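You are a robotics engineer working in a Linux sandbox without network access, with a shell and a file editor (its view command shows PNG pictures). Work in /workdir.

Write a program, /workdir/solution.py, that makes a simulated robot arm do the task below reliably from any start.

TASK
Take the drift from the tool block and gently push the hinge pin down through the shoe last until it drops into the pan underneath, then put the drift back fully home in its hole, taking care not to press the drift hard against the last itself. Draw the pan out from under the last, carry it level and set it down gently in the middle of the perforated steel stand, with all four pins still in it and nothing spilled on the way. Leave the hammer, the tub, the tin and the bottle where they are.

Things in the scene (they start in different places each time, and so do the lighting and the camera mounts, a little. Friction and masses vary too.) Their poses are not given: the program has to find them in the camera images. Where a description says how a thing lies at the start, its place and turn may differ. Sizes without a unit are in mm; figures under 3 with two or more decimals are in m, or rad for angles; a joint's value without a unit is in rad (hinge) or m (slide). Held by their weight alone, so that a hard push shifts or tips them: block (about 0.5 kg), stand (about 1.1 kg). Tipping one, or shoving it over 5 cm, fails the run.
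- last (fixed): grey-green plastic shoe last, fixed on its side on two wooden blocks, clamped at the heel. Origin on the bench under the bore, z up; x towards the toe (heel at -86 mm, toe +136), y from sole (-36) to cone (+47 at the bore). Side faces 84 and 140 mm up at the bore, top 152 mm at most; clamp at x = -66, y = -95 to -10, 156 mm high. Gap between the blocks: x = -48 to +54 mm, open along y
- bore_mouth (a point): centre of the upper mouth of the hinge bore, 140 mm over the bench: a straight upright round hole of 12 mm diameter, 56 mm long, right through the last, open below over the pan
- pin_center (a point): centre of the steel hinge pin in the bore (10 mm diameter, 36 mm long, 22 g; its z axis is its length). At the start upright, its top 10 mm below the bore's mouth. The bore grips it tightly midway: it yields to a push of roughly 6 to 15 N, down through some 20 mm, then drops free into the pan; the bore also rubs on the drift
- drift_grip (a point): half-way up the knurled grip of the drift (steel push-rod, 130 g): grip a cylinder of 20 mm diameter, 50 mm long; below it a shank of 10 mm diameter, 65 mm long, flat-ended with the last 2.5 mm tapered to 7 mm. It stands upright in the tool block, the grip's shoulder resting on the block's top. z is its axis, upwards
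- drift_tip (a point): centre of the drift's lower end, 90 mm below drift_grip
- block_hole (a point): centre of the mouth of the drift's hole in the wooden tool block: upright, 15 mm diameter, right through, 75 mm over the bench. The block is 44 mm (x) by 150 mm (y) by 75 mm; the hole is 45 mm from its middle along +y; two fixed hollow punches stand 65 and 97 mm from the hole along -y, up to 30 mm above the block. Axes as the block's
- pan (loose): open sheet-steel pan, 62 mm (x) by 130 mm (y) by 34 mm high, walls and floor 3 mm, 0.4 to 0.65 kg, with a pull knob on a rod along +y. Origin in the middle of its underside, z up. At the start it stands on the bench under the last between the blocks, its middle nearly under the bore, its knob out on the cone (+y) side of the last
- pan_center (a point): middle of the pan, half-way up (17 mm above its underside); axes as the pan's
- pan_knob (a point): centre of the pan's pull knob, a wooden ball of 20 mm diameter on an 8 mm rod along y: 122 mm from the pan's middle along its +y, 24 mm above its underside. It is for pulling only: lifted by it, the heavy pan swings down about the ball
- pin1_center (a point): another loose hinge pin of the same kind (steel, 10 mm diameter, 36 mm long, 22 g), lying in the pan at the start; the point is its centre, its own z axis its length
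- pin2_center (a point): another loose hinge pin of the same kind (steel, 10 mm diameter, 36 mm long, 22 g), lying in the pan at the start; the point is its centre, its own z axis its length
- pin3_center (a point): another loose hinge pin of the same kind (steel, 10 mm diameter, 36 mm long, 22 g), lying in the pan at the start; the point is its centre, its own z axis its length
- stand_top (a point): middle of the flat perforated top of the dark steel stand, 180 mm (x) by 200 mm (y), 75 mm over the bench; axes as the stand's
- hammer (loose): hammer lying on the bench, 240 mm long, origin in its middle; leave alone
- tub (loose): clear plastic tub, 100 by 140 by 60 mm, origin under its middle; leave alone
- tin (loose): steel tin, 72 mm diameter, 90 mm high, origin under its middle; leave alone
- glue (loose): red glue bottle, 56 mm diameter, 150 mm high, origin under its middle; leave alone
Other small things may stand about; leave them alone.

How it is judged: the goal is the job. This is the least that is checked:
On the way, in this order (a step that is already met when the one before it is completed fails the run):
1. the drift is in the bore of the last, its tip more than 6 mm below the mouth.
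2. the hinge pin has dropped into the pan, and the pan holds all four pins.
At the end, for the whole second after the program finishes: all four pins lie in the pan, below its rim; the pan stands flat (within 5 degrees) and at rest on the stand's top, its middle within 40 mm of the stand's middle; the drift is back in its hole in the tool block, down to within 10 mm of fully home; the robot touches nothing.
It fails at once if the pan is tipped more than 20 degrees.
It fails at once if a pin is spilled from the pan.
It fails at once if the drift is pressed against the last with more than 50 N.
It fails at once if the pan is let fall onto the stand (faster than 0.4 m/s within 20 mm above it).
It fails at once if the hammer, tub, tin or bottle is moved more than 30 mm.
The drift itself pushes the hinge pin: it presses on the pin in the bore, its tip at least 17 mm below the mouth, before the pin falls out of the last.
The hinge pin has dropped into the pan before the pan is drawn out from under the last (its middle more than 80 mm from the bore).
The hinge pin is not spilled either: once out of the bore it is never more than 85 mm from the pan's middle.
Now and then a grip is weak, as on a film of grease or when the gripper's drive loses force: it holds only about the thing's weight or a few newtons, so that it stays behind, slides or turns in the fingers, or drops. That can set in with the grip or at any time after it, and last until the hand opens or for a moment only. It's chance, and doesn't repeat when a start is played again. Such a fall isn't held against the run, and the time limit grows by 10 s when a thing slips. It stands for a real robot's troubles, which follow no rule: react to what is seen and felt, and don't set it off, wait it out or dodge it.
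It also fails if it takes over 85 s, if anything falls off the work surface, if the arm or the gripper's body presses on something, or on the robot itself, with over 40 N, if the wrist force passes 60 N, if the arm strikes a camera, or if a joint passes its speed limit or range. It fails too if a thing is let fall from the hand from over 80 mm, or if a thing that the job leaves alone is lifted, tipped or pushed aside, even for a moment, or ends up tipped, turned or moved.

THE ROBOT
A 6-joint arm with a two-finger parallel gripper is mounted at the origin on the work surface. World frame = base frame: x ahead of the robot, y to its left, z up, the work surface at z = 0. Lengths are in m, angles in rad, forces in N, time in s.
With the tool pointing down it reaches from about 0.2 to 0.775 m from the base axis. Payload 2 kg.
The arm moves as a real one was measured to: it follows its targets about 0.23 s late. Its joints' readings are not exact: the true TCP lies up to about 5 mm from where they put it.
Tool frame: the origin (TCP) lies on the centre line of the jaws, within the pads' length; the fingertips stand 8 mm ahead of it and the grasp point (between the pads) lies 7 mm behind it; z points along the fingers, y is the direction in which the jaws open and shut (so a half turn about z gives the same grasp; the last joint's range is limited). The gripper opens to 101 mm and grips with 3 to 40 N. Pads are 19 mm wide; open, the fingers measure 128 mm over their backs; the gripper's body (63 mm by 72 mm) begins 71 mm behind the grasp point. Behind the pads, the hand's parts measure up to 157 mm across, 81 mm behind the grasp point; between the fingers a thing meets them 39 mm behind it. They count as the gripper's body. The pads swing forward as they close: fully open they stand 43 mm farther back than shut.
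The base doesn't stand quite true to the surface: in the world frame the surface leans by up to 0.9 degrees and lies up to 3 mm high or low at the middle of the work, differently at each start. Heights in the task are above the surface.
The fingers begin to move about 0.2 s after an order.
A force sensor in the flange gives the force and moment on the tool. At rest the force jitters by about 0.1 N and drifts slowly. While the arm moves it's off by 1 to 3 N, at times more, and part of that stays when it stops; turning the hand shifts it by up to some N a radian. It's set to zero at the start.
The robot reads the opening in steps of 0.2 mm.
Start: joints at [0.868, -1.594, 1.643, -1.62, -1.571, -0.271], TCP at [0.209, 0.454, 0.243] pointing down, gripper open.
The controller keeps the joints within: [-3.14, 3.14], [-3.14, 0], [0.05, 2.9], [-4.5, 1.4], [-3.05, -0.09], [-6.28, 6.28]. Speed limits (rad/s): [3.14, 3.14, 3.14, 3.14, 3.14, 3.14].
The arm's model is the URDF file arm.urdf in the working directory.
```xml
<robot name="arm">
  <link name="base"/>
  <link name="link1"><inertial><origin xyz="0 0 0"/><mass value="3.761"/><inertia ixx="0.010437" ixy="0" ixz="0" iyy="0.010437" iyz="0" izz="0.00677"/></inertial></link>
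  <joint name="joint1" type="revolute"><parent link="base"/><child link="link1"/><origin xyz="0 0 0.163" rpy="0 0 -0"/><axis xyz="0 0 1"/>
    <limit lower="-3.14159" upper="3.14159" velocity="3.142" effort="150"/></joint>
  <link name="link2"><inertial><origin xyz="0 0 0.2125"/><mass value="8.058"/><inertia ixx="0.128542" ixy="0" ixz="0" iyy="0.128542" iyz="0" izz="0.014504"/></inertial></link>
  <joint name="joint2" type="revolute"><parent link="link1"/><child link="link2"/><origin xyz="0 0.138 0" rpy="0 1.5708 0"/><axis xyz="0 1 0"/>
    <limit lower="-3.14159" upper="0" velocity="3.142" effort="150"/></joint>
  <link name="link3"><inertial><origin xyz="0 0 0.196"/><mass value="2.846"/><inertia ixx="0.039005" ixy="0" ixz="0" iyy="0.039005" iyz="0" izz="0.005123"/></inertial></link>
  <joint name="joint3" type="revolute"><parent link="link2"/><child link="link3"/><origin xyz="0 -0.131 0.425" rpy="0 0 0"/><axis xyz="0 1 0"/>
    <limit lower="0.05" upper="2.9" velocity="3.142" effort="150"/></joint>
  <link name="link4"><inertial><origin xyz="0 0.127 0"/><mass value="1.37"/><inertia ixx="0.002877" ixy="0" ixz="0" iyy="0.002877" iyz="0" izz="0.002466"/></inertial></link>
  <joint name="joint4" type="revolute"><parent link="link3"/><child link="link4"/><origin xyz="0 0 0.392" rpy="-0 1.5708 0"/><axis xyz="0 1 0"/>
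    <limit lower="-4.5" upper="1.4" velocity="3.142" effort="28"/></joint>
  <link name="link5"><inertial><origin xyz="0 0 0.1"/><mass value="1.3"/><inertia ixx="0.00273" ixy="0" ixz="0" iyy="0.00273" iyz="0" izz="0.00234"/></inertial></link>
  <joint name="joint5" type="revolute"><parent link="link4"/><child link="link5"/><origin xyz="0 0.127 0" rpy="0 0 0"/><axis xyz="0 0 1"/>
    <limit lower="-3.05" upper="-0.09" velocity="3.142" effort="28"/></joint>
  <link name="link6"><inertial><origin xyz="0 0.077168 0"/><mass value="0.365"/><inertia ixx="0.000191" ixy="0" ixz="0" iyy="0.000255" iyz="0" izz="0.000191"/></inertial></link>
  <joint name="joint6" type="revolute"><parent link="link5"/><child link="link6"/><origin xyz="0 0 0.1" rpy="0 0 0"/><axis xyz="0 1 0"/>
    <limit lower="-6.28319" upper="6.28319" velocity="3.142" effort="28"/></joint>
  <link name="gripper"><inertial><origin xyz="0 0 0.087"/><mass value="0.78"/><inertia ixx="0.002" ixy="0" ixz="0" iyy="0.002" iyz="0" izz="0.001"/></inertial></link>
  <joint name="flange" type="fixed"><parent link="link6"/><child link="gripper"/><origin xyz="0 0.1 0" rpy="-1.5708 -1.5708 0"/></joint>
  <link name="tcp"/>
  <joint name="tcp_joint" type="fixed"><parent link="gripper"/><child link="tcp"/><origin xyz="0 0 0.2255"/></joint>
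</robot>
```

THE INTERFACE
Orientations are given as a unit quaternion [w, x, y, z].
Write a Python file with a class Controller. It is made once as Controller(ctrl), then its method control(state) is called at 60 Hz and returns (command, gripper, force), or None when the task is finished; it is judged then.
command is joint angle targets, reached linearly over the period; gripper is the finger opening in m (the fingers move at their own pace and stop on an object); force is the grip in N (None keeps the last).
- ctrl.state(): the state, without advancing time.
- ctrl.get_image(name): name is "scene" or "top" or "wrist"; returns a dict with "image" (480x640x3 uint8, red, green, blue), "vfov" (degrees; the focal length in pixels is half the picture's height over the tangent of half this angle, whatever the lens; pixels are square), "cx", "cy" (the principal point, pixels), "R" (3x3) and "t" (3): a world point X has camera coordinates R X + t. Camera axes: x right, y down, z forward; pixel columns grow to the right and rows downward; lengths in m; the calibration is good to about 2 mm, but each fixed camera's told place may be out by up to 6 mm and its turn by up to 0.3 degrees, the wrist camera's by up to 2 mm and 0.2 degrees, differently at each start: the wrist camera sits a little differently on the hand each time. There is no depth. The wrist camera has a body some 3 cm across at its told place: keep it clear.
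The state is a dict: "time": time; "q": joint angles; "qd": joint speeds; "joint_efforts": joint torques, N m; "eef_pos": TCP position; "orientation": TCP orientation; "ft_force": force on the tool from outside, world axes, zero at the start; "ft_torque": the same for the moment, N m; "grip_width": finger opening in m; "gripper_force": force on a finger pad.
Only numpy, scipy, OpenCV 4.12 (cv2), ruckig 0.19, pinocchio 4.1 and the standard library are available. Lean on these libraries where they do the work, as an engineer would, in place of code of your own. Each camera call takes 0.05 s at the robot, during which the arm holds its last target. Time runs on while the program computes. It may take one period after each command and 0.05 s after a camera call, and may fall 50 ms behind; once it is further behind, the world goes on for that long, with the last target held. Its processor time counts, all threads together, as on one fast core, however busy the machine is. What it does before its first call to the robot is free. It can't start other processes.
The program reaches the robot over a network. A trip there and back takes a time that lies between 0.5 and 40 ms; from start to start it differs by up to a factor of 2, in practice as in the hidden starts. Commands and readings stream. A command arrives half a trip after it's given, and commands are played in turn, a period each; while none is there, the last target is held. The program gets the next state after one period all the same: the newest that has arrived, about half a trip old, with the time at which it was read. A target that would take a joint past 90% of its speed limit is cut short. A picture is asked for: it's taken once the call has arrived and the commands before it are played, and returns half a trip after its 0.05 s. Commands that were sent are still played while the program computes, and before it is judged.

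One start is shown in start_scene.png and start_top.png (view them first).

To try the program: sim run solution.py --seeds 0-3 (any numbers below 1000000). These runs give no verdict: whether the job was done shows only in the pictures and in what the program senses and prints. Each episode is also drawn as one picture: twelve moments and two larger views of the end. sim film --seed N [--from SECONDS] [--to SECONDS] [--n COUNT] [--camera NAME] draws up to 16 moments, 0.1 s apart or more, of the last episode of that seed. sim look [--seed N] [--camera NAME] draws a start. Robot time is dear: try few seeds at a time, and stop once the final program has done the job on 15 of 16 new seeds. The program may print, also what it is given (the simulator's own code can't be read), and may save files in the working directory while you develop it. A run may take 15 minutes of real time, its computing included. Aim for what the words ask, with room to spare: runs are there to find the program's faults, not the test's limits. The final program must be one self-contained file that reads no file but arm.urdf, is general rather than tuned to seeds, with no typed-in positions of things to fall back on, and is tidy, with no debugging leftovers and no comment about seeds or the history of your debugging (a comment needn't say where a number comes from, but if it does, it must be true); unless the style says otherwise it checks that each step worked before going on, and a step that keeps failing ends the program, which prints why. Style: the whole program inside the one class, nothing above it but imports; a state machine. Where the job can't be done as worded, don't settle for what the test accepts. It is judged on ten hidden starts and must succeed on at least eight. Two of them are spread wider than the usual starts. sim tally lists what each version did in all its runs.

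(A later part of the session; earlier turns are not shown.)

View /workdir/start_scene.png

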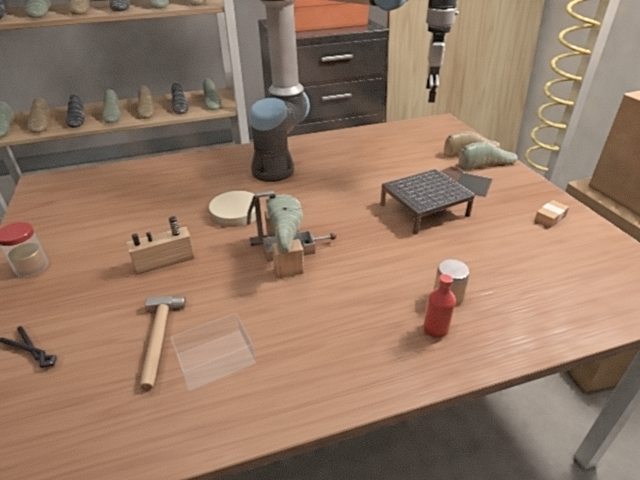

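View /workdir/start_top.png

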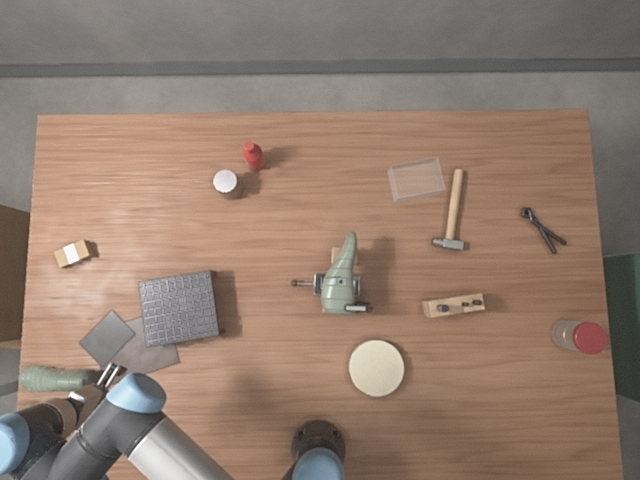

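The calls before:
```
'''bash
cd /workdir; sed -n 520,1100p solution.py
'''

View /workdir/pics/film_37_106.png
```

```text
    def tip_at(self, place, z):
        """The hand's pose that holds the drift upright with its tip over a place at a height."""
        top = np.r_[place[:2], z + self.DRIFT_LENGTH, self.target[3], 0]
        return self.compose(top, self.inverse(self.held))

    def leaning(self):
        """Whether the drift is held slantwise, as it is after being picked up from the bench."""
        return abs(self.held[4]) > 0.6

    def standing(self, mouth, depth):
        """The drift's pose with its tip at a depth in a hole."""
        return np.r_[mouth[:2], mouth[2] + self.DRIFT_LENGTH - depth, self.last[3], 0]

    @staticmethod
    def beside(a, b):
        return np.linalg.norm((a - b)[:2]) < 0.04

    # ------------------------------------------------------------------ planning

    def clearance(self, pose):
        """How far the hand, its camera and the wrist keep from the things on the bench; negative out of reach."""
        if self.solve(pose, 40, 0.2)[1] > 0.001:
            return -1.0
        balls = np.array([(-0.028, 0, 0.01, 0.012), (0.028, 0, 0.01, 0.012), (-0.035, 0, 0.055, 0.02),
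                          (0.035, 0, 0.055, 0.02), (0, 0, 0.11, 0.04), (0, 0, 0.17, 0.045),
                          (-0.016, 0.098, 0.164, 0.025)])
        centres = np.r_[self.placed(pose[None], balls[:, :3])[0], [self.data.oMi[j].translation for j in (4, 5, 6)]]
        radii = np.r_[balls[:, 3], 0.06, 0.06, 0.06]
        boxes = self.clutter + [self.part(self.last, -0.09, 0.136, -0.045, 0.05, 0.152),
                                self.part(self.last, -0.076, -0.056, -0.1, 0, 0.156),
                                self.part(self.block, -0.022, 0.022, -0.12, 0.03, 0.075),
                                self.part(self.block, -0.008, 0.008, -0.105, -0.057, 0.105), self.stand_box()]
        return min((np.hypot(np.maximum(self.gap(centres[:, None], box), 0), np.maximum(centres[:, 2] - box[3], 0))
                    - radii).min() for box in boxes)

    @staticmethod
    def gap(points, box):
        """The least distance of each set of points, seen from above, from a box (pose, half sizes, corner radius)."""
        pose, half, radius = box[:3]
        c, s = np.cos(pose[3]), np.sin(pose[3])
        x, y = points[..., 0] - pose[0], points[..., 1] - pose[1]
        dx, dy = np.abs(c * x + s * y) - half[0], np.abs(c * y - s * x) - half[1]
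        return np.where((dx > 0) & (dy > 0), np.sqrt(dx * dx + dy * dy), np.maximum(dx, dy)).min(-1) - radius

    def part(self, thing, x0, x1, y0, y1, height=0.156):
        """A box given in a thing's frame."""
        return self.compose(thing, [(x0 + x1) / 2, (y0 + y1) / 2, 0, 0, 0]), [(x1 - x0) / 2, (y1 - y0) / 2], 0, height

    def stand_box(self):
        return self.part(self.stand, -0.09, 0.09, -0.1, 0.1, 0.075)

    def pan_outline(self, poses):
        sides = self.grid([0, 0, 0], [0.031, 0.065, 0], [0.031, 0.0325, 1])
        return self.placed(poses, np.r_[sides[sides[:, 0] != 0], [[0, 0.1, 0], [0, 0.132, 0]]])

    def room(self, poses, fingers, links, y=0.0):
        """The clearance from loose things of the pan and of a hand at y on it, given the half sizes of its fingers
        and of their links. The taller a thing, the more of the hand it can meet."""
        pan = self.pan_outline(poses)
        shapes = [np.concatenate([pan, self.placed(poses, self.grid([0, y, 0], [*half, 0], [*half, 1]))], axis=1)
                  for half in (fingers, links, (links[0], 0.036))]
        return np.min([self.gap(shapes[np.searchsorted([0.07, 0.1], box[3])], box)
                       for box in self.clutter + [self.stand_box()]], axis=0)

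    def lift_room(self, poses):
        """The clearance for taking the pan by its walls and lifting it straight up."""
        shape = np.concatenate([self.pan_outline(poses), self.placed(poses, self.frame(0.072, 0.018, 0, 2, 1))], 1)
        last = [self.part(self.last, -0.09, 0.03, -0.095, 0.05), self.part(self.last, 0.03, 0.136, -0.04, 0.036)]
        loose = self.room(poses, (0.055, 0.012), (0.065, 0.016))
        return np.min([loose] + [self.gap(shape, box) for box in last], axis=0)

    def plan_draw(self):
        """The pan's poses on the straightest pull that leaves it free to be lifted, or None.

        The knob goes straight for a while and then at an angle; the pan trails behind it.
        """
        step, trail, enough = 0.008, 0.136, 0.018
        straight, angle = self.grid([0.048, 0], [0.048, 1.8], [0.016, 0.15]).T
        poses = np.tile(self.pan, (len(angle), 1))
        knob = self.placed(poses, [self.KNOB[:3]])[:, 0]
        blocks = [self.part(self.last, -0.09, -0.048, -0.045, 0.04), self.part(self.last, 0.054, 0.095, -0.04, 0.035)]
        paths, room, worth = [poses], np.full(len(angle), enough), []
        for k in range(45):
            heading = self.pan[3] + angle * np.clip((k * step - straight) / 0.016, 0, 1)
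            knob = knob + step * np.c_[-np.sin(heading), np.cos(heading), 0 * heading]
            yaw = poses[:, 3] + step / trail * np.sin(heading - poses[:, 3])
            poses = self.compose_all(np.c_[knob, yaw, 0 * yaw], -self.KNOB)
            room = np.min([room, self.REACH + enough - np.hypot(knob[:, 0], knob[:, 1]),
                           self.room(poses, (0.028, 0.012), (0.04, 0.015), self.KNOB[1])]
                          + [self.gap(self.pan_outline(poses), box) + 0.01 for box in blocks], axis=0)
            paths.append(poses)
            worth.append(np.minimum(room, self.lift_room(poses) - 0.006 * np.abs(yaw - self.pan[3]))
                         - 0.01 * k * step - 0.001 * np.abs(angle - 0.01))
            if np.max(worth) > enough - 0.01 * k * step - 0.001:
                break
        k, best = np.unravel_index(np.argmax(worth), np.shape(worth))
        return [poses[best] for poses in paths[:k + 2]] if worth[k][best] > -0.008 else None

    def plan_place(self):
        """The pan's pose in the middle of the stand, turned as little as keeps it and the hand off tall things."""
        places = self.grid(np.r_[self.stand[:3], self.target[3], 0], [0, 0, 0, 1.6, 0], [1, 1, 1, 0.1, 1])
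        shape = np.concatenate([self.pan_outline(places), self.placed(places, self.frame(0.072, 0.018, 0, 5, 1))], 1)
        room = np.min([np.full(len(places), 0.04)] + [self.gap(shape, box) for box in self.clutter if box[3] > 0.07], 0)
        return places[np.argmax(room - 0.005 * np.abs(places[:, 3] - self.target[3]))]

    # ------------------------------------------------------------------ poses

    @staticmethod
    def rotation(poses):
        return Rotation.from_euler("ZX", np.asarray(poses)[..., 3:]).as_matrix()

    def compose(self, a, b):
        return np.r_[a[:3] + self.rotation(a) @ b[:3], a[3:] + b[3:]]

    def compose_all(self, poses, b):
        return np.c_[self.placed(poses, [b[:3]])[:, 0], poses[:, 3:] + b[3:]]

    def inverse(self, a):
        return np.r_[-self.rotation(a).T @ a[:3], -a[3:]]

    def relative(self, a, b):
        return np.r_[self.rotation(a).T @ (b - a)[:3], (b - a)[3:]]

    def placed(self, poses, points):
        """The points of a shape at each of the poses: an array of poses by points by 3."""
        return np.asarray(points, float) @ self.rotation(poses).transpose(0, 2, 1) + poses[:, None, :3]

    @staticmethod
    def at_height(pose, z):
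        return np.r_[pose[:2], z, pose[3:]]

    def within_reach(self, pose):
        return np.r_[pose[:2] * min(1, self.REACH / np.hypot(*pose[:2])), pose[2:]]

    # ------------------------------------------------------------------ arm and gripper

    def hand(self):
        """The hand's measured pose."""
        tool = Rotation.from_quat(self.now["orientation"], scalar_first=True).as_matrix()
        yaw, tilt, _ = Rotation.from_matrix(tool[:, [1, 0, 2]] * [1, 1, -1]).as_euler("ZXY")
        near = self.target[3]
        return np.r_[self.now["eef_pos"], near + (yaw - near + np.pi) % (2 * np.pi) - np.pi, tilt]

    def solve(self, pose, steps, most):
        """Joint angles for a pose, from the present targets in steps of at most `most`, and the distance left."""
        tool = self.rotation(pose)[:, [1, 0, 2]] * [1, 1, -1]
        q = self.q
        for _ in range(steps):
            jacobian = pin.computeFrameJacobian(self.model, self.data, q, self.tcp, pin.LOCAL_WORLD_ALIGNED)
            pin.framesForwardKinematics(self.model, self.data, q)
            at = self.data.oMf[self.tcp]
            error = np.r_[pose[:3] - at.translation, pin.log3(tool @ at.rotation.T)]
            change = np.linalg.solve(jacobian.T @ jacobian + 1e-5 * np.eye(6), jacobian.T @ error)
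            q = np.clip(q + change * most / max(most, np.abs(change).max()),
                        self.model.lowerPositionLimit + 0.05, self.model.upperPositionLimit - 0.05)
        return q, np.linalg.norm(error)

    def aim(self, pose):
        self.q, _ = self.solve(pose, 2, 0.02)
        self.target = np.array(pose)

    def tare(self):
        self.zero, self.peak = np.mean(self.forces, axis=0), 0.0

    def load(self, samples=3):
        return np.mean(self.forces[-samples:], axis=0) - self.zero

    def follow(self, path, speed, acceleration, limit=30, keep=lambda: True):
        """Moves through poses. Stops short and returns False if the force changes by `limit` or `keep` fails."""
        path = np.array([self.target, *path])
        along = np.r_[0, np.cumsum(np.linalg.norm(np.diff(path, axis=0) * [1, 1, 1, 0.3, 0.4], axis=1) + 1e-7)]
        pose_at = make_interp_spline(along, path, k=1)
        request, profile = ruckig.InputParameter(1), ruckig.Trajectory(1)
        request.target_position, request.max_velocity = [along[-1]], [speed]
        request.max_acceleration, request.max_jerk = [acceleration], [8 * acceleration]
        ruckig.Ruckig(1).calculate(request, profile)
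        before = np.mean(self.forces, axis=0)
        for t in np.arange(self.DT, profile.duration + self.DT, self.DT):
            if np.linalg.norm(np.mean(self.forces[-3:], axis=0) - before) > limit or not keep():
                self.aim(self.hand())
                return False
            (distance,), (rate,), _ = profile.at_time(min(t, profile.duration))
            self.aim(pose_at(distance + self.LEAD * rate))
            yield
        return True

    def move(self, goal, speed=0.5, acceleration=1.6, **guards):
        return (yield from self.follow([goal], speed, acceleration, **guards))

    def travel(self, goal):
        """Goes to a pose: up first, and over the top of everything if it is far."""
        if np.linalg.norm((goal - self.target)[:2]) > 0.1:
            z = max(self.TRAVEL_Z, goal[2])
            yield from self.move(self.at_height(self.target, max(z, self.target[2])))
            yield from self.move(self.at_height(goal, z))
        elif self.target[2] < goal[2]:
            yield from self.move(self.at_height(self.target, goal[2]))
        yield from self.move(goal)

    def press(self, z, speed, limit, linger=18):
        """Moves a held thing up or down to a height, giving way sideways, and feels on for `linger` periods while the
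        arm catches up. Stops and returns False if resisted by over `limit` or if the thing is lost."""
        sense = np.sign(z - self.target[2])
        for _ in range(int(abs(z - self.target[2]) / speed / self.DT) + 1 + linger):
            load = self.load()
            self.peak = max(self.peak, -sense * load[2])
            if -sense * load[2] > limit or np.linalg.norm(load) > 35 or not self.gripping():
                self.aim(self.at_height(self.target, self.hand()[2]))
                return False
            side = 0.0003 * (load[:2] - np.clip(load[:2], -2, 2))
            rise = np.clip(z - self.target[2], -speed * self.DT, speed * self.DT)
            self.aim(self.target + np.r_[side * self.DT, rise, 0, 0])
            yield
        return True

    def settle(self):
        for _ in range(50):
            if np.linalg.norm((self.hand() - self.target)[:3]) < 0.0008 and np.abs(self.now["qd"]).max() < 0.015:
                return
            self.aim(self.target)
            yield

    def gripping(self):
        return abs(self.now["grip_width"] - self.width) < 0.005

    def firm(self):
        return self.gripping() and self.now["gripper_force"] > 0.4 * self.grip

    def close(self, width, force):
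        """Closes the fingers; True if they stop on something of about that width."""
        self.width, self.opening, self.grip = width, 0.0, force
        widths = []
        while len(widths) < 90 and (len(widths) < 25 or np.ptp(widths[-8:]) > 0.0003):
            widths.append(self.now["grip_width"])
            yield
        return self.gripping()

    def release(self, opening):
        """Sets the fingers to an opening and waits until they are nearly there."""
        self.opening = opening
        for _ in range(70):
            if abs(self.now["grip_width"] - opening) < 0.003:
                return
            yield

    # ------------------------------------------------------------------ looking

    def picture(self, camera, frame=np.zeros(5)):
        """Takes a picture, for points given in a frame. Its channels are the logarithms of brightness, red over green
        and green over blue, so that differences in them depend little on the light."""
        shot = self.ctrl.get_image(camera)
        f = shot["image"].shape[0] / 2 / np.tan(np.radians(shot["vfov"]) / 2)
        lens = np.array([[f, 0, shot["cx"]], [0, f, shot["cy"]], [0, 0, 1]])
        turn, shift = shot["R"] @ self.rotation(frame), shot["R"] @ frame[:3] + shot["t"]
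        log = np.log(cv2.GaussianBlur(shot["image"].astype(np.float32), (0, 0), 0.7) + 10)
        mix = np.float32([[1 / 3, 1 / 3, 1 / 3], [2, -2, 0], [0, 2, -2]])
        return {"turn": lens @ turn, "shift": lens @ shift, "eye": -turn.T @ shift, "image": cv2.transform(log, mix)}

    def colours(self, view, poses, points):
        h = (self.placed(poses, points) @ view["turn"].T + view["shift"]).astype(np.float32)
        pixels = h[..., :2] / h[..., 2:]
        return cv2.remap(view["image"], pixels, None, cv2.INTER_LINEAR, borderMode=cv2.BORDER_REPLICATE)

    def step(self, view, poses, inner, outer):
        """The change of colour from each inner point to its outer one."""
        both = self.colours(view, poses, np.r_[inner, outer])
        return both[:, len(inner):] - both[:, :len(inner)]

    def contrast(self, view, poses, inner, outer, scale=0.25):
        return np.tanh(np.linalg.norm(self.step(view, poses, inner, outer), axis=-1) / scale)

    @staticmethod
    def ring(radius, count=24, z=0.0, arc=2 * np.pi):
        """Points on a circle, or on an arc of it about +y."""
        a = (np.arange(count) + 0.5) * arc / count - arc / 2
        return np.c_[radius * np.sin(a), radius * np.cos(a), np.full(count, z)]

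    @staticmethod
    def frame(half_x, half_y, grow, count=8, extent=0.88):
        """Points on the +x, -x, +y and -y sides of a rectangle, moved outwards by `grow`."""
        u, one = np.linspace(-extent, extent, count), np.ones(count)
        x, y = (half_x + grow) * one, (half_y + grow) * one
        return np.c_[np.r_[x, -x, half_x * u, half_x * u], np.r_[half_y * u, half_y * u, y, -y], np.zeros(4 * count)]

    @staticmethod
    def grid(centre, span, step):
        axes = [c + d * np.arange(-round(s / d), round(s / d) + 1) for c, s, d in zip(centre, span, step)]
        return np.stack(np.meshgrid(*axes, indexing="ij"), -1).reshape(-1, len(axes))

    @staticmethod
    def rate(score, poses):
        return np.concatenate([score(poses[i:i + 2000]) for i in range(0, len(poses), 2000)])

    def best_of(self, score, poses, steps):
        """The best of the poses, polished in the coordinates that have a step, and its score."""
        start = poses[np.argmax(self.rate(score, poses))]
        axes = np.diag(steps)[np.flatnonzero(steps)]
        simplex = np.r_[np.zeros((1, len(axes))), 0.6 * np.eye(len(axes))]
        fit = minimize(lambda x: -score((start + x @ axes)[None])[0], simplex[0], method="Nelder-Mead",
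                       options={"initial_simplex": simplex, "xatol": 0.05, "fatol": 0.002, "maxfev": 120})
        return start + fit.x @ axes, -fit.fun

    def search(self, score, guess, span, step, lever=0.06):
        steps = step / np.array([1, 1, 1, lever, lever])
        return self.best_of(score, self.grid(guess, span, steps), steps * (np.array(span) > 0))

    def locate(self, model, views, guess, span, rise, turn):
        """Finds a thing in the first view at its guessed height, then along that line of sight in all views."""
        step = min(span / 15, 0.002 if turn else 0.0013)
        first, _ = self.search(lambda p: model(views[0], p), guess, [span, span, 0, turn, 0], step, lever=0.04)
        sight = np.r_[first[:3] - views[0]["eye"], 0, 0]
        poses = self.grid(np.zeros(5), [0.001, 0.002, rise, 0, 0], [0.001, 0.001, 0.001, 1, 1])
        poses = first + poses * [1, 1, 0, 0, 0] + poses[:, 2:3] * sight / sight[2]
        return self.best_of(lambda p: np.mean([model(view, p) for view in views], axis=0), poses,
                            [0.001, 0.001, 0.002 * (rise > 0), 0.02 * (turn > 0), 0])

    # Models for the wrist camera: each rates poses, up to 1, by how well the thing's edges show there.

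    def bore_model(self, view, poses):
        """A steel ring on green."""
        inner = self.contrast(view, poses, self.ring(0.0054), self.ring(0.0066), 0.5).mean(1)
        outer = self.contrast(view, poses, self.ring(0.0074), self.ring(0.0092), 0.3).mean(1)
        return (inner + outer) / 2

    def hole_model(self, view, poses):
        return self.contrast(view, poses, self.ring(0.0068), self.ring(0.0082), 0.6).mean(1)

    def drift_top_model(self, view, poses):
        """A disc far less coloured than the wood around it."""
        edge = self.contrast(view, poses, self.ring(0.0088), self.ring(0.0102), 0.5).mean(1)
        face = self.colours(view, poses, np.r_[self.ring(0.008, 12), self.ring(0.004, 4)])
        grey = np.clip((0.65 - np.linalg.norm(face[..., 1:], axis=-1)) / 0.4, 0, 1).mean(1)
        return edge * grey ** 2

    def shoulder_model(self, view, poses):
        """The lower end of the drift's dark grip, seen from +y. Unlike at the grip's rings, it stays bright beyond."""
        inner, outer, beyond = (self.ring(radius, 12, -0.0497, 2.4) for radius in (0.0086, 0.0098, 0.0113))
        steps = [self.step(view, poses, inner, points)[..., 0] for points in (outer, beyond)]
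        return np.tanh(np.min(steps, axis=0) / 0.4).mean(1)

    def shank_model(self, view, poses):
        """The sides and the end of the drift's shank, seen from +y."""
        def outline(grow):
            sides = [[x * (0.005 + grow), 0, z] for x in (-1, 1) for z in np.linspace(-0.108, -0.08, 5)]
            return np.r_[self.ring(0.005 + grow, 12, -0.1125, 2.6), sides]

        return self.contrast(view, poses, outline(-0.0007), outline(0.0007), 0.25).mean(1)

    def lying_model(self, view, poses):
        """The drift on its side, from the middle of its grip, with its tip along +y."""
        def sides(radius, y0, y1):
            return [[x * radius, y, 0] for x in (-1, 1) for y in np.linspace(y0, y1, 5)]

        def grip(grow):
            ends = [[x, -0.025 - grow, 0] for x in (-0.006, 0, 0.006)] + [[x, 0.025 + grow, 0] for x in (-0.008, 0.008)]
            return np.r_[sides(0.01 + grow, -0.021, 0.021), ends]

        change = self.step(view, poses, grip(-0.002), grip(0.002))
        shank = self.contrast(view, poses, sides(0.0032, 0.033, 0.083), sides(0.0068, 0.033, 0.083))
        return (np.tanh(change.sum(-1) / 0.6).mean(1) + shank.mean(1)) / 2

    def pan_model(self, view, poses, rear=-0.07):
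        """The steel rim and rod, greyer and brighter than what is behind them, and the knob. Of the rim only the
        part ahead of y = `rear` is used."""
        def outline(grow):
            rod = [[x * (0.0035 + 1.5 * grow), y, 0.024] for x in (-1, 1) for y in np.linspace(0.08, 0.105, 4)]
            rim = self.frame(0.031, 0.065, grow, 10, 0.92) + [0, 0, 0.034]
            return np.r_[rim[rim[:, 1] > rear], rod]

        blur = 0.0035 * np.linalg.norm(view["eye"] - poses[0, :3] - [0, 0, 0.034])
        change = self.step(view, poses, outline(-blur), outline(blur))
        steel = np.tanh((change[..., 1] + change[..., 2] + 0.7 * np.maximum(-change[..., 0], 0)) / 0.6).mean(1)
        inner, outer = (self.ring(radius, 12, arc=5) + self.KNOB[:3] for radius in (0.009, 0.0115))
        return 0.8 * steel + 0.2 * self.contrast(view, poses, inner, outer, 0.4).mean(1)

    # Searches of the whole bench in the top camera: likely places first, then every turn at each.

    def scan(self, hint, score, z, step, count, yaws, reach=0.82):
        places = self.grid([0.5, 0, z, 0, 0], [0.45, 0.8, 0, 0, 0], [step, step, 1, 1, 1])
        radius = np.hypot(places[:, 0], places[:, 1])
        places = places[(radius > 0.22) & (radius < reach)]
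        poses = np.repeat(places[np.argsort(-self.rate(hint, places))[:count]], len(yaws), axis=0)
        poses[:, 3] = np.tile(np.radians(yaws), count)
        return self.best_of(score, poses, [step, step, 0, 0.08 * (len(yaws) > 1), 0])

    def find_last(self, view):
        def green(poses, points):
            c = self.colours(view, poses, points)
            return np.clip((0.2 - c[..., 1]) / 0.2, 0, 1) * np.clip((c[..., 2] - c[..., 1]) / 0.15, 0, 1)

        along = np.roll(self.LAST, -1, 0) - np.roll(self.LAST, 1, 0)
        out = 0.006 * np.c_[-along[:, 1], along[:, 0], 0 * along[:, 0]] / np.linalg.norm(along, axis=1)[:, None]
        rim = np.c_[self.LAST, np.full(len(out), -0.028)]
        return self.scan(lambda p: (self.colours(view, p, self.ring(0.022, 6)) @ [0, -2, 1]).mean(1),
                         lambda p: green(p, rim - out).mean(1) - green(p, rim + out).mean(1),
                         0.14, 0.008, 350, np.arange(-180, 180, 6))

    def find_block(self, view):
        """Pale wood with three steel spots in a row: the drift and the two punches."""
        paler = np.float32([0.5, 0, 1])

        def hint(poses):
            return np.sort(self.step(view, poses, self.ring(0, 8, 0.025), self.ring(0.018, 8, 0.025)) @ paler, 1)[:, 2]

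        def score(poses):
            spots = [(0, 0.025), (-0.065, 0.013), (-0.097, 0.015)]
            change = self.step(view, poses, [[0, y, z] for y, z in spots for _ in range(2)],
                               [[x, y, 0] for y, _ in spots for x in (-0.017, 0.017)])
            dark = np.clip(change @ paler, -0.3, 0.6).reshape(-1, 3, 2).min(2)
            middle = [0, -0.045, 0]
            edge = self.contrast(view, poses, self.frame(0.022, 0.075, -0.003, 6) + middle,
                                 self.frame(0.022, 0.075, 0.003, 6) + middle).mean(1)
            wood = self.colours(view, poses, [[x, y, 0] for x in (-0.015, 0.015) for y in (0.022, -0.04, -0.08, -0.11)])
            return dark.mean(1) + dark.min(1) + edge + 2 * np.clip(wood[..., 2], 0, 0.35).mean(1)

        return self.scan(hint, score, 0.075, 0.005, 200, np.arange(-180, 180, 4))

    def greyness(self, view, poses, points):
        chroma = np.linalg.norm(self.colours(view, poses, points)[..., 1:], axis=-1)
        return np.clip((0.32 - chroma) / 0.2, 0, 1).mean(1)

    def find_stand(self, view):
        top = self.grid([0, 0, 0], [0.075, 0.085, 0], [0.0375, 0.0425, 1])

        def score(poses):
            sides = self.contrast(view, poses, self.frame(0.09, 0.1, -0.005), self.frame(0.09, 0.1, 0.005), 0.4)
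            sides = sides.reshape(len(poses), 4, -1).mean(2)
            return sides.mean(1) + 0.5 * sides.min(1) + 2 * self.greyness(view, poses, top)

        return self.scan(lambda p: self.greyness(view, p, top), score, 0.075, 0.01, 350, np.arange(-90, 90, 5))

    def find_change(self, before, after):
        """Where something the size of the drift's grip has newly come to lie, and how clearly."""
        bench = (self.block[2] - 0.075 + self.last[2] - 0.14) / 2
        change = dict(after, image=before["image"] - after["image"])

        def new(poses, points):
            return np.tanh(np.abs(self.colours(change, poses, points).sum(-1)) / 0.6)

        def score(poses):
            grip = new(poses, [[x, y, 0] for x in (-0.004, 0.004) for y in (-0.018, -0.006, 0.006, 0.018)])
            around = new(poses, self.ring(0.05, 12))
            off_block = self.gap(poses[:, None], self.part(self.block, -0.022, 0.022, -0.12, 0.03)) > 0
            near = np.linalg.norm(poses[:, :2] - self.drift[:2], axis=1) < 0.3
            return (grip.mean(1) - 1.5 * around.mean(1)) * off_block * near

        return self.scan(score, score, bench + 0.01, 0.007, 60, np.arange(-90, 90, 15))

    def bare(self, view, poses, points):
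        """Whether a picture shows the bench's own colour at all the points, for each pose."""
        bench = np.median(view["image"][::8, ::8, 1][view["image"][::8, ::8, 1] > 0.25])
        return np.abs(self.colours(view, poses, points)[..., 1] - bench).max(1) < 0.2

    @staticmethod
    def under_fingers(opening, y0, y1):
        """Points under the two fingertips at an opening, from y0 to y1."""
        return [[side * (opening / 2 + x), y, -0.005]
                for side in (-1, 1) for x in (0.002, 0.007, 0.013) for y in np.linspace(y0, y1, 5)]

    def find_clutter(self, view):
        """The bottle, the tin and the tub, as boxes (pose, half sizes, corner radius, height)."""
        def bottle(poses):
            body = np.concatenate([self.ring(0.02, 6, z) for z in (0.02, 0.09)] + [[[0, 0, 0.145]]])
            inside, around = (np.clip(self.colours(view, poses, points)[..., 1] - 0.6, 0, 0.6).mean(1)
                              for points in (body, self.ring(0.045, 8, 0.06)))
            return inside - 1.5 * around

        def tin(poses):
            edge = self.contrast(view, poses, self.ring(0.031, 12), self.ring(0.041, 12), 0.4).mean(1)
            return edge * self.greyness(view, poses, self.ring(0.028, 8))

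        def tub(poses, inner=self.frame(0.05, 0.07, -0.003, 5), outer=self.frame(0.05, 0.07, 0.009, 5)):
            change = self.step(view, poses, inner, outer)
            warmer = np.clip(change[..., 1] + change[..., 2], -0.15, 0.15) / 0.15
            sides = warmer.reshape(len(poses), 4, -1).mean(2)
            wood = np.clip(self.colours(view, poses, self.ring(0.03, 6))[..., 1] / 0.15, 0, 1).min(1)
            return wood * (sides.mean(1) + sides.min(1)) / 2

        def tub_hint(poses):
            return tub(poses, self.ring(0.035, 8), self.ring(0.1, 8))

        found = [(self.scan(bottle, bottle, 0, 0.01, 1, [0], 1.05), [0, 0], 0.028, 0.15),
                 (self.scan(tin, tin, 0.09, 0.008, 1, [0], 1.05), [0, 0], 0.036, 0.09),
                 (self.scan(tub_hint, tub, 0.06, 0.01, 400, np.arange(-90, 90, 7.5), 1.05), [0.05, 0.07], 0, 0.06)]
        return [(pose, *shape) for (pose, score), *shape in found if score > 0.25]
```

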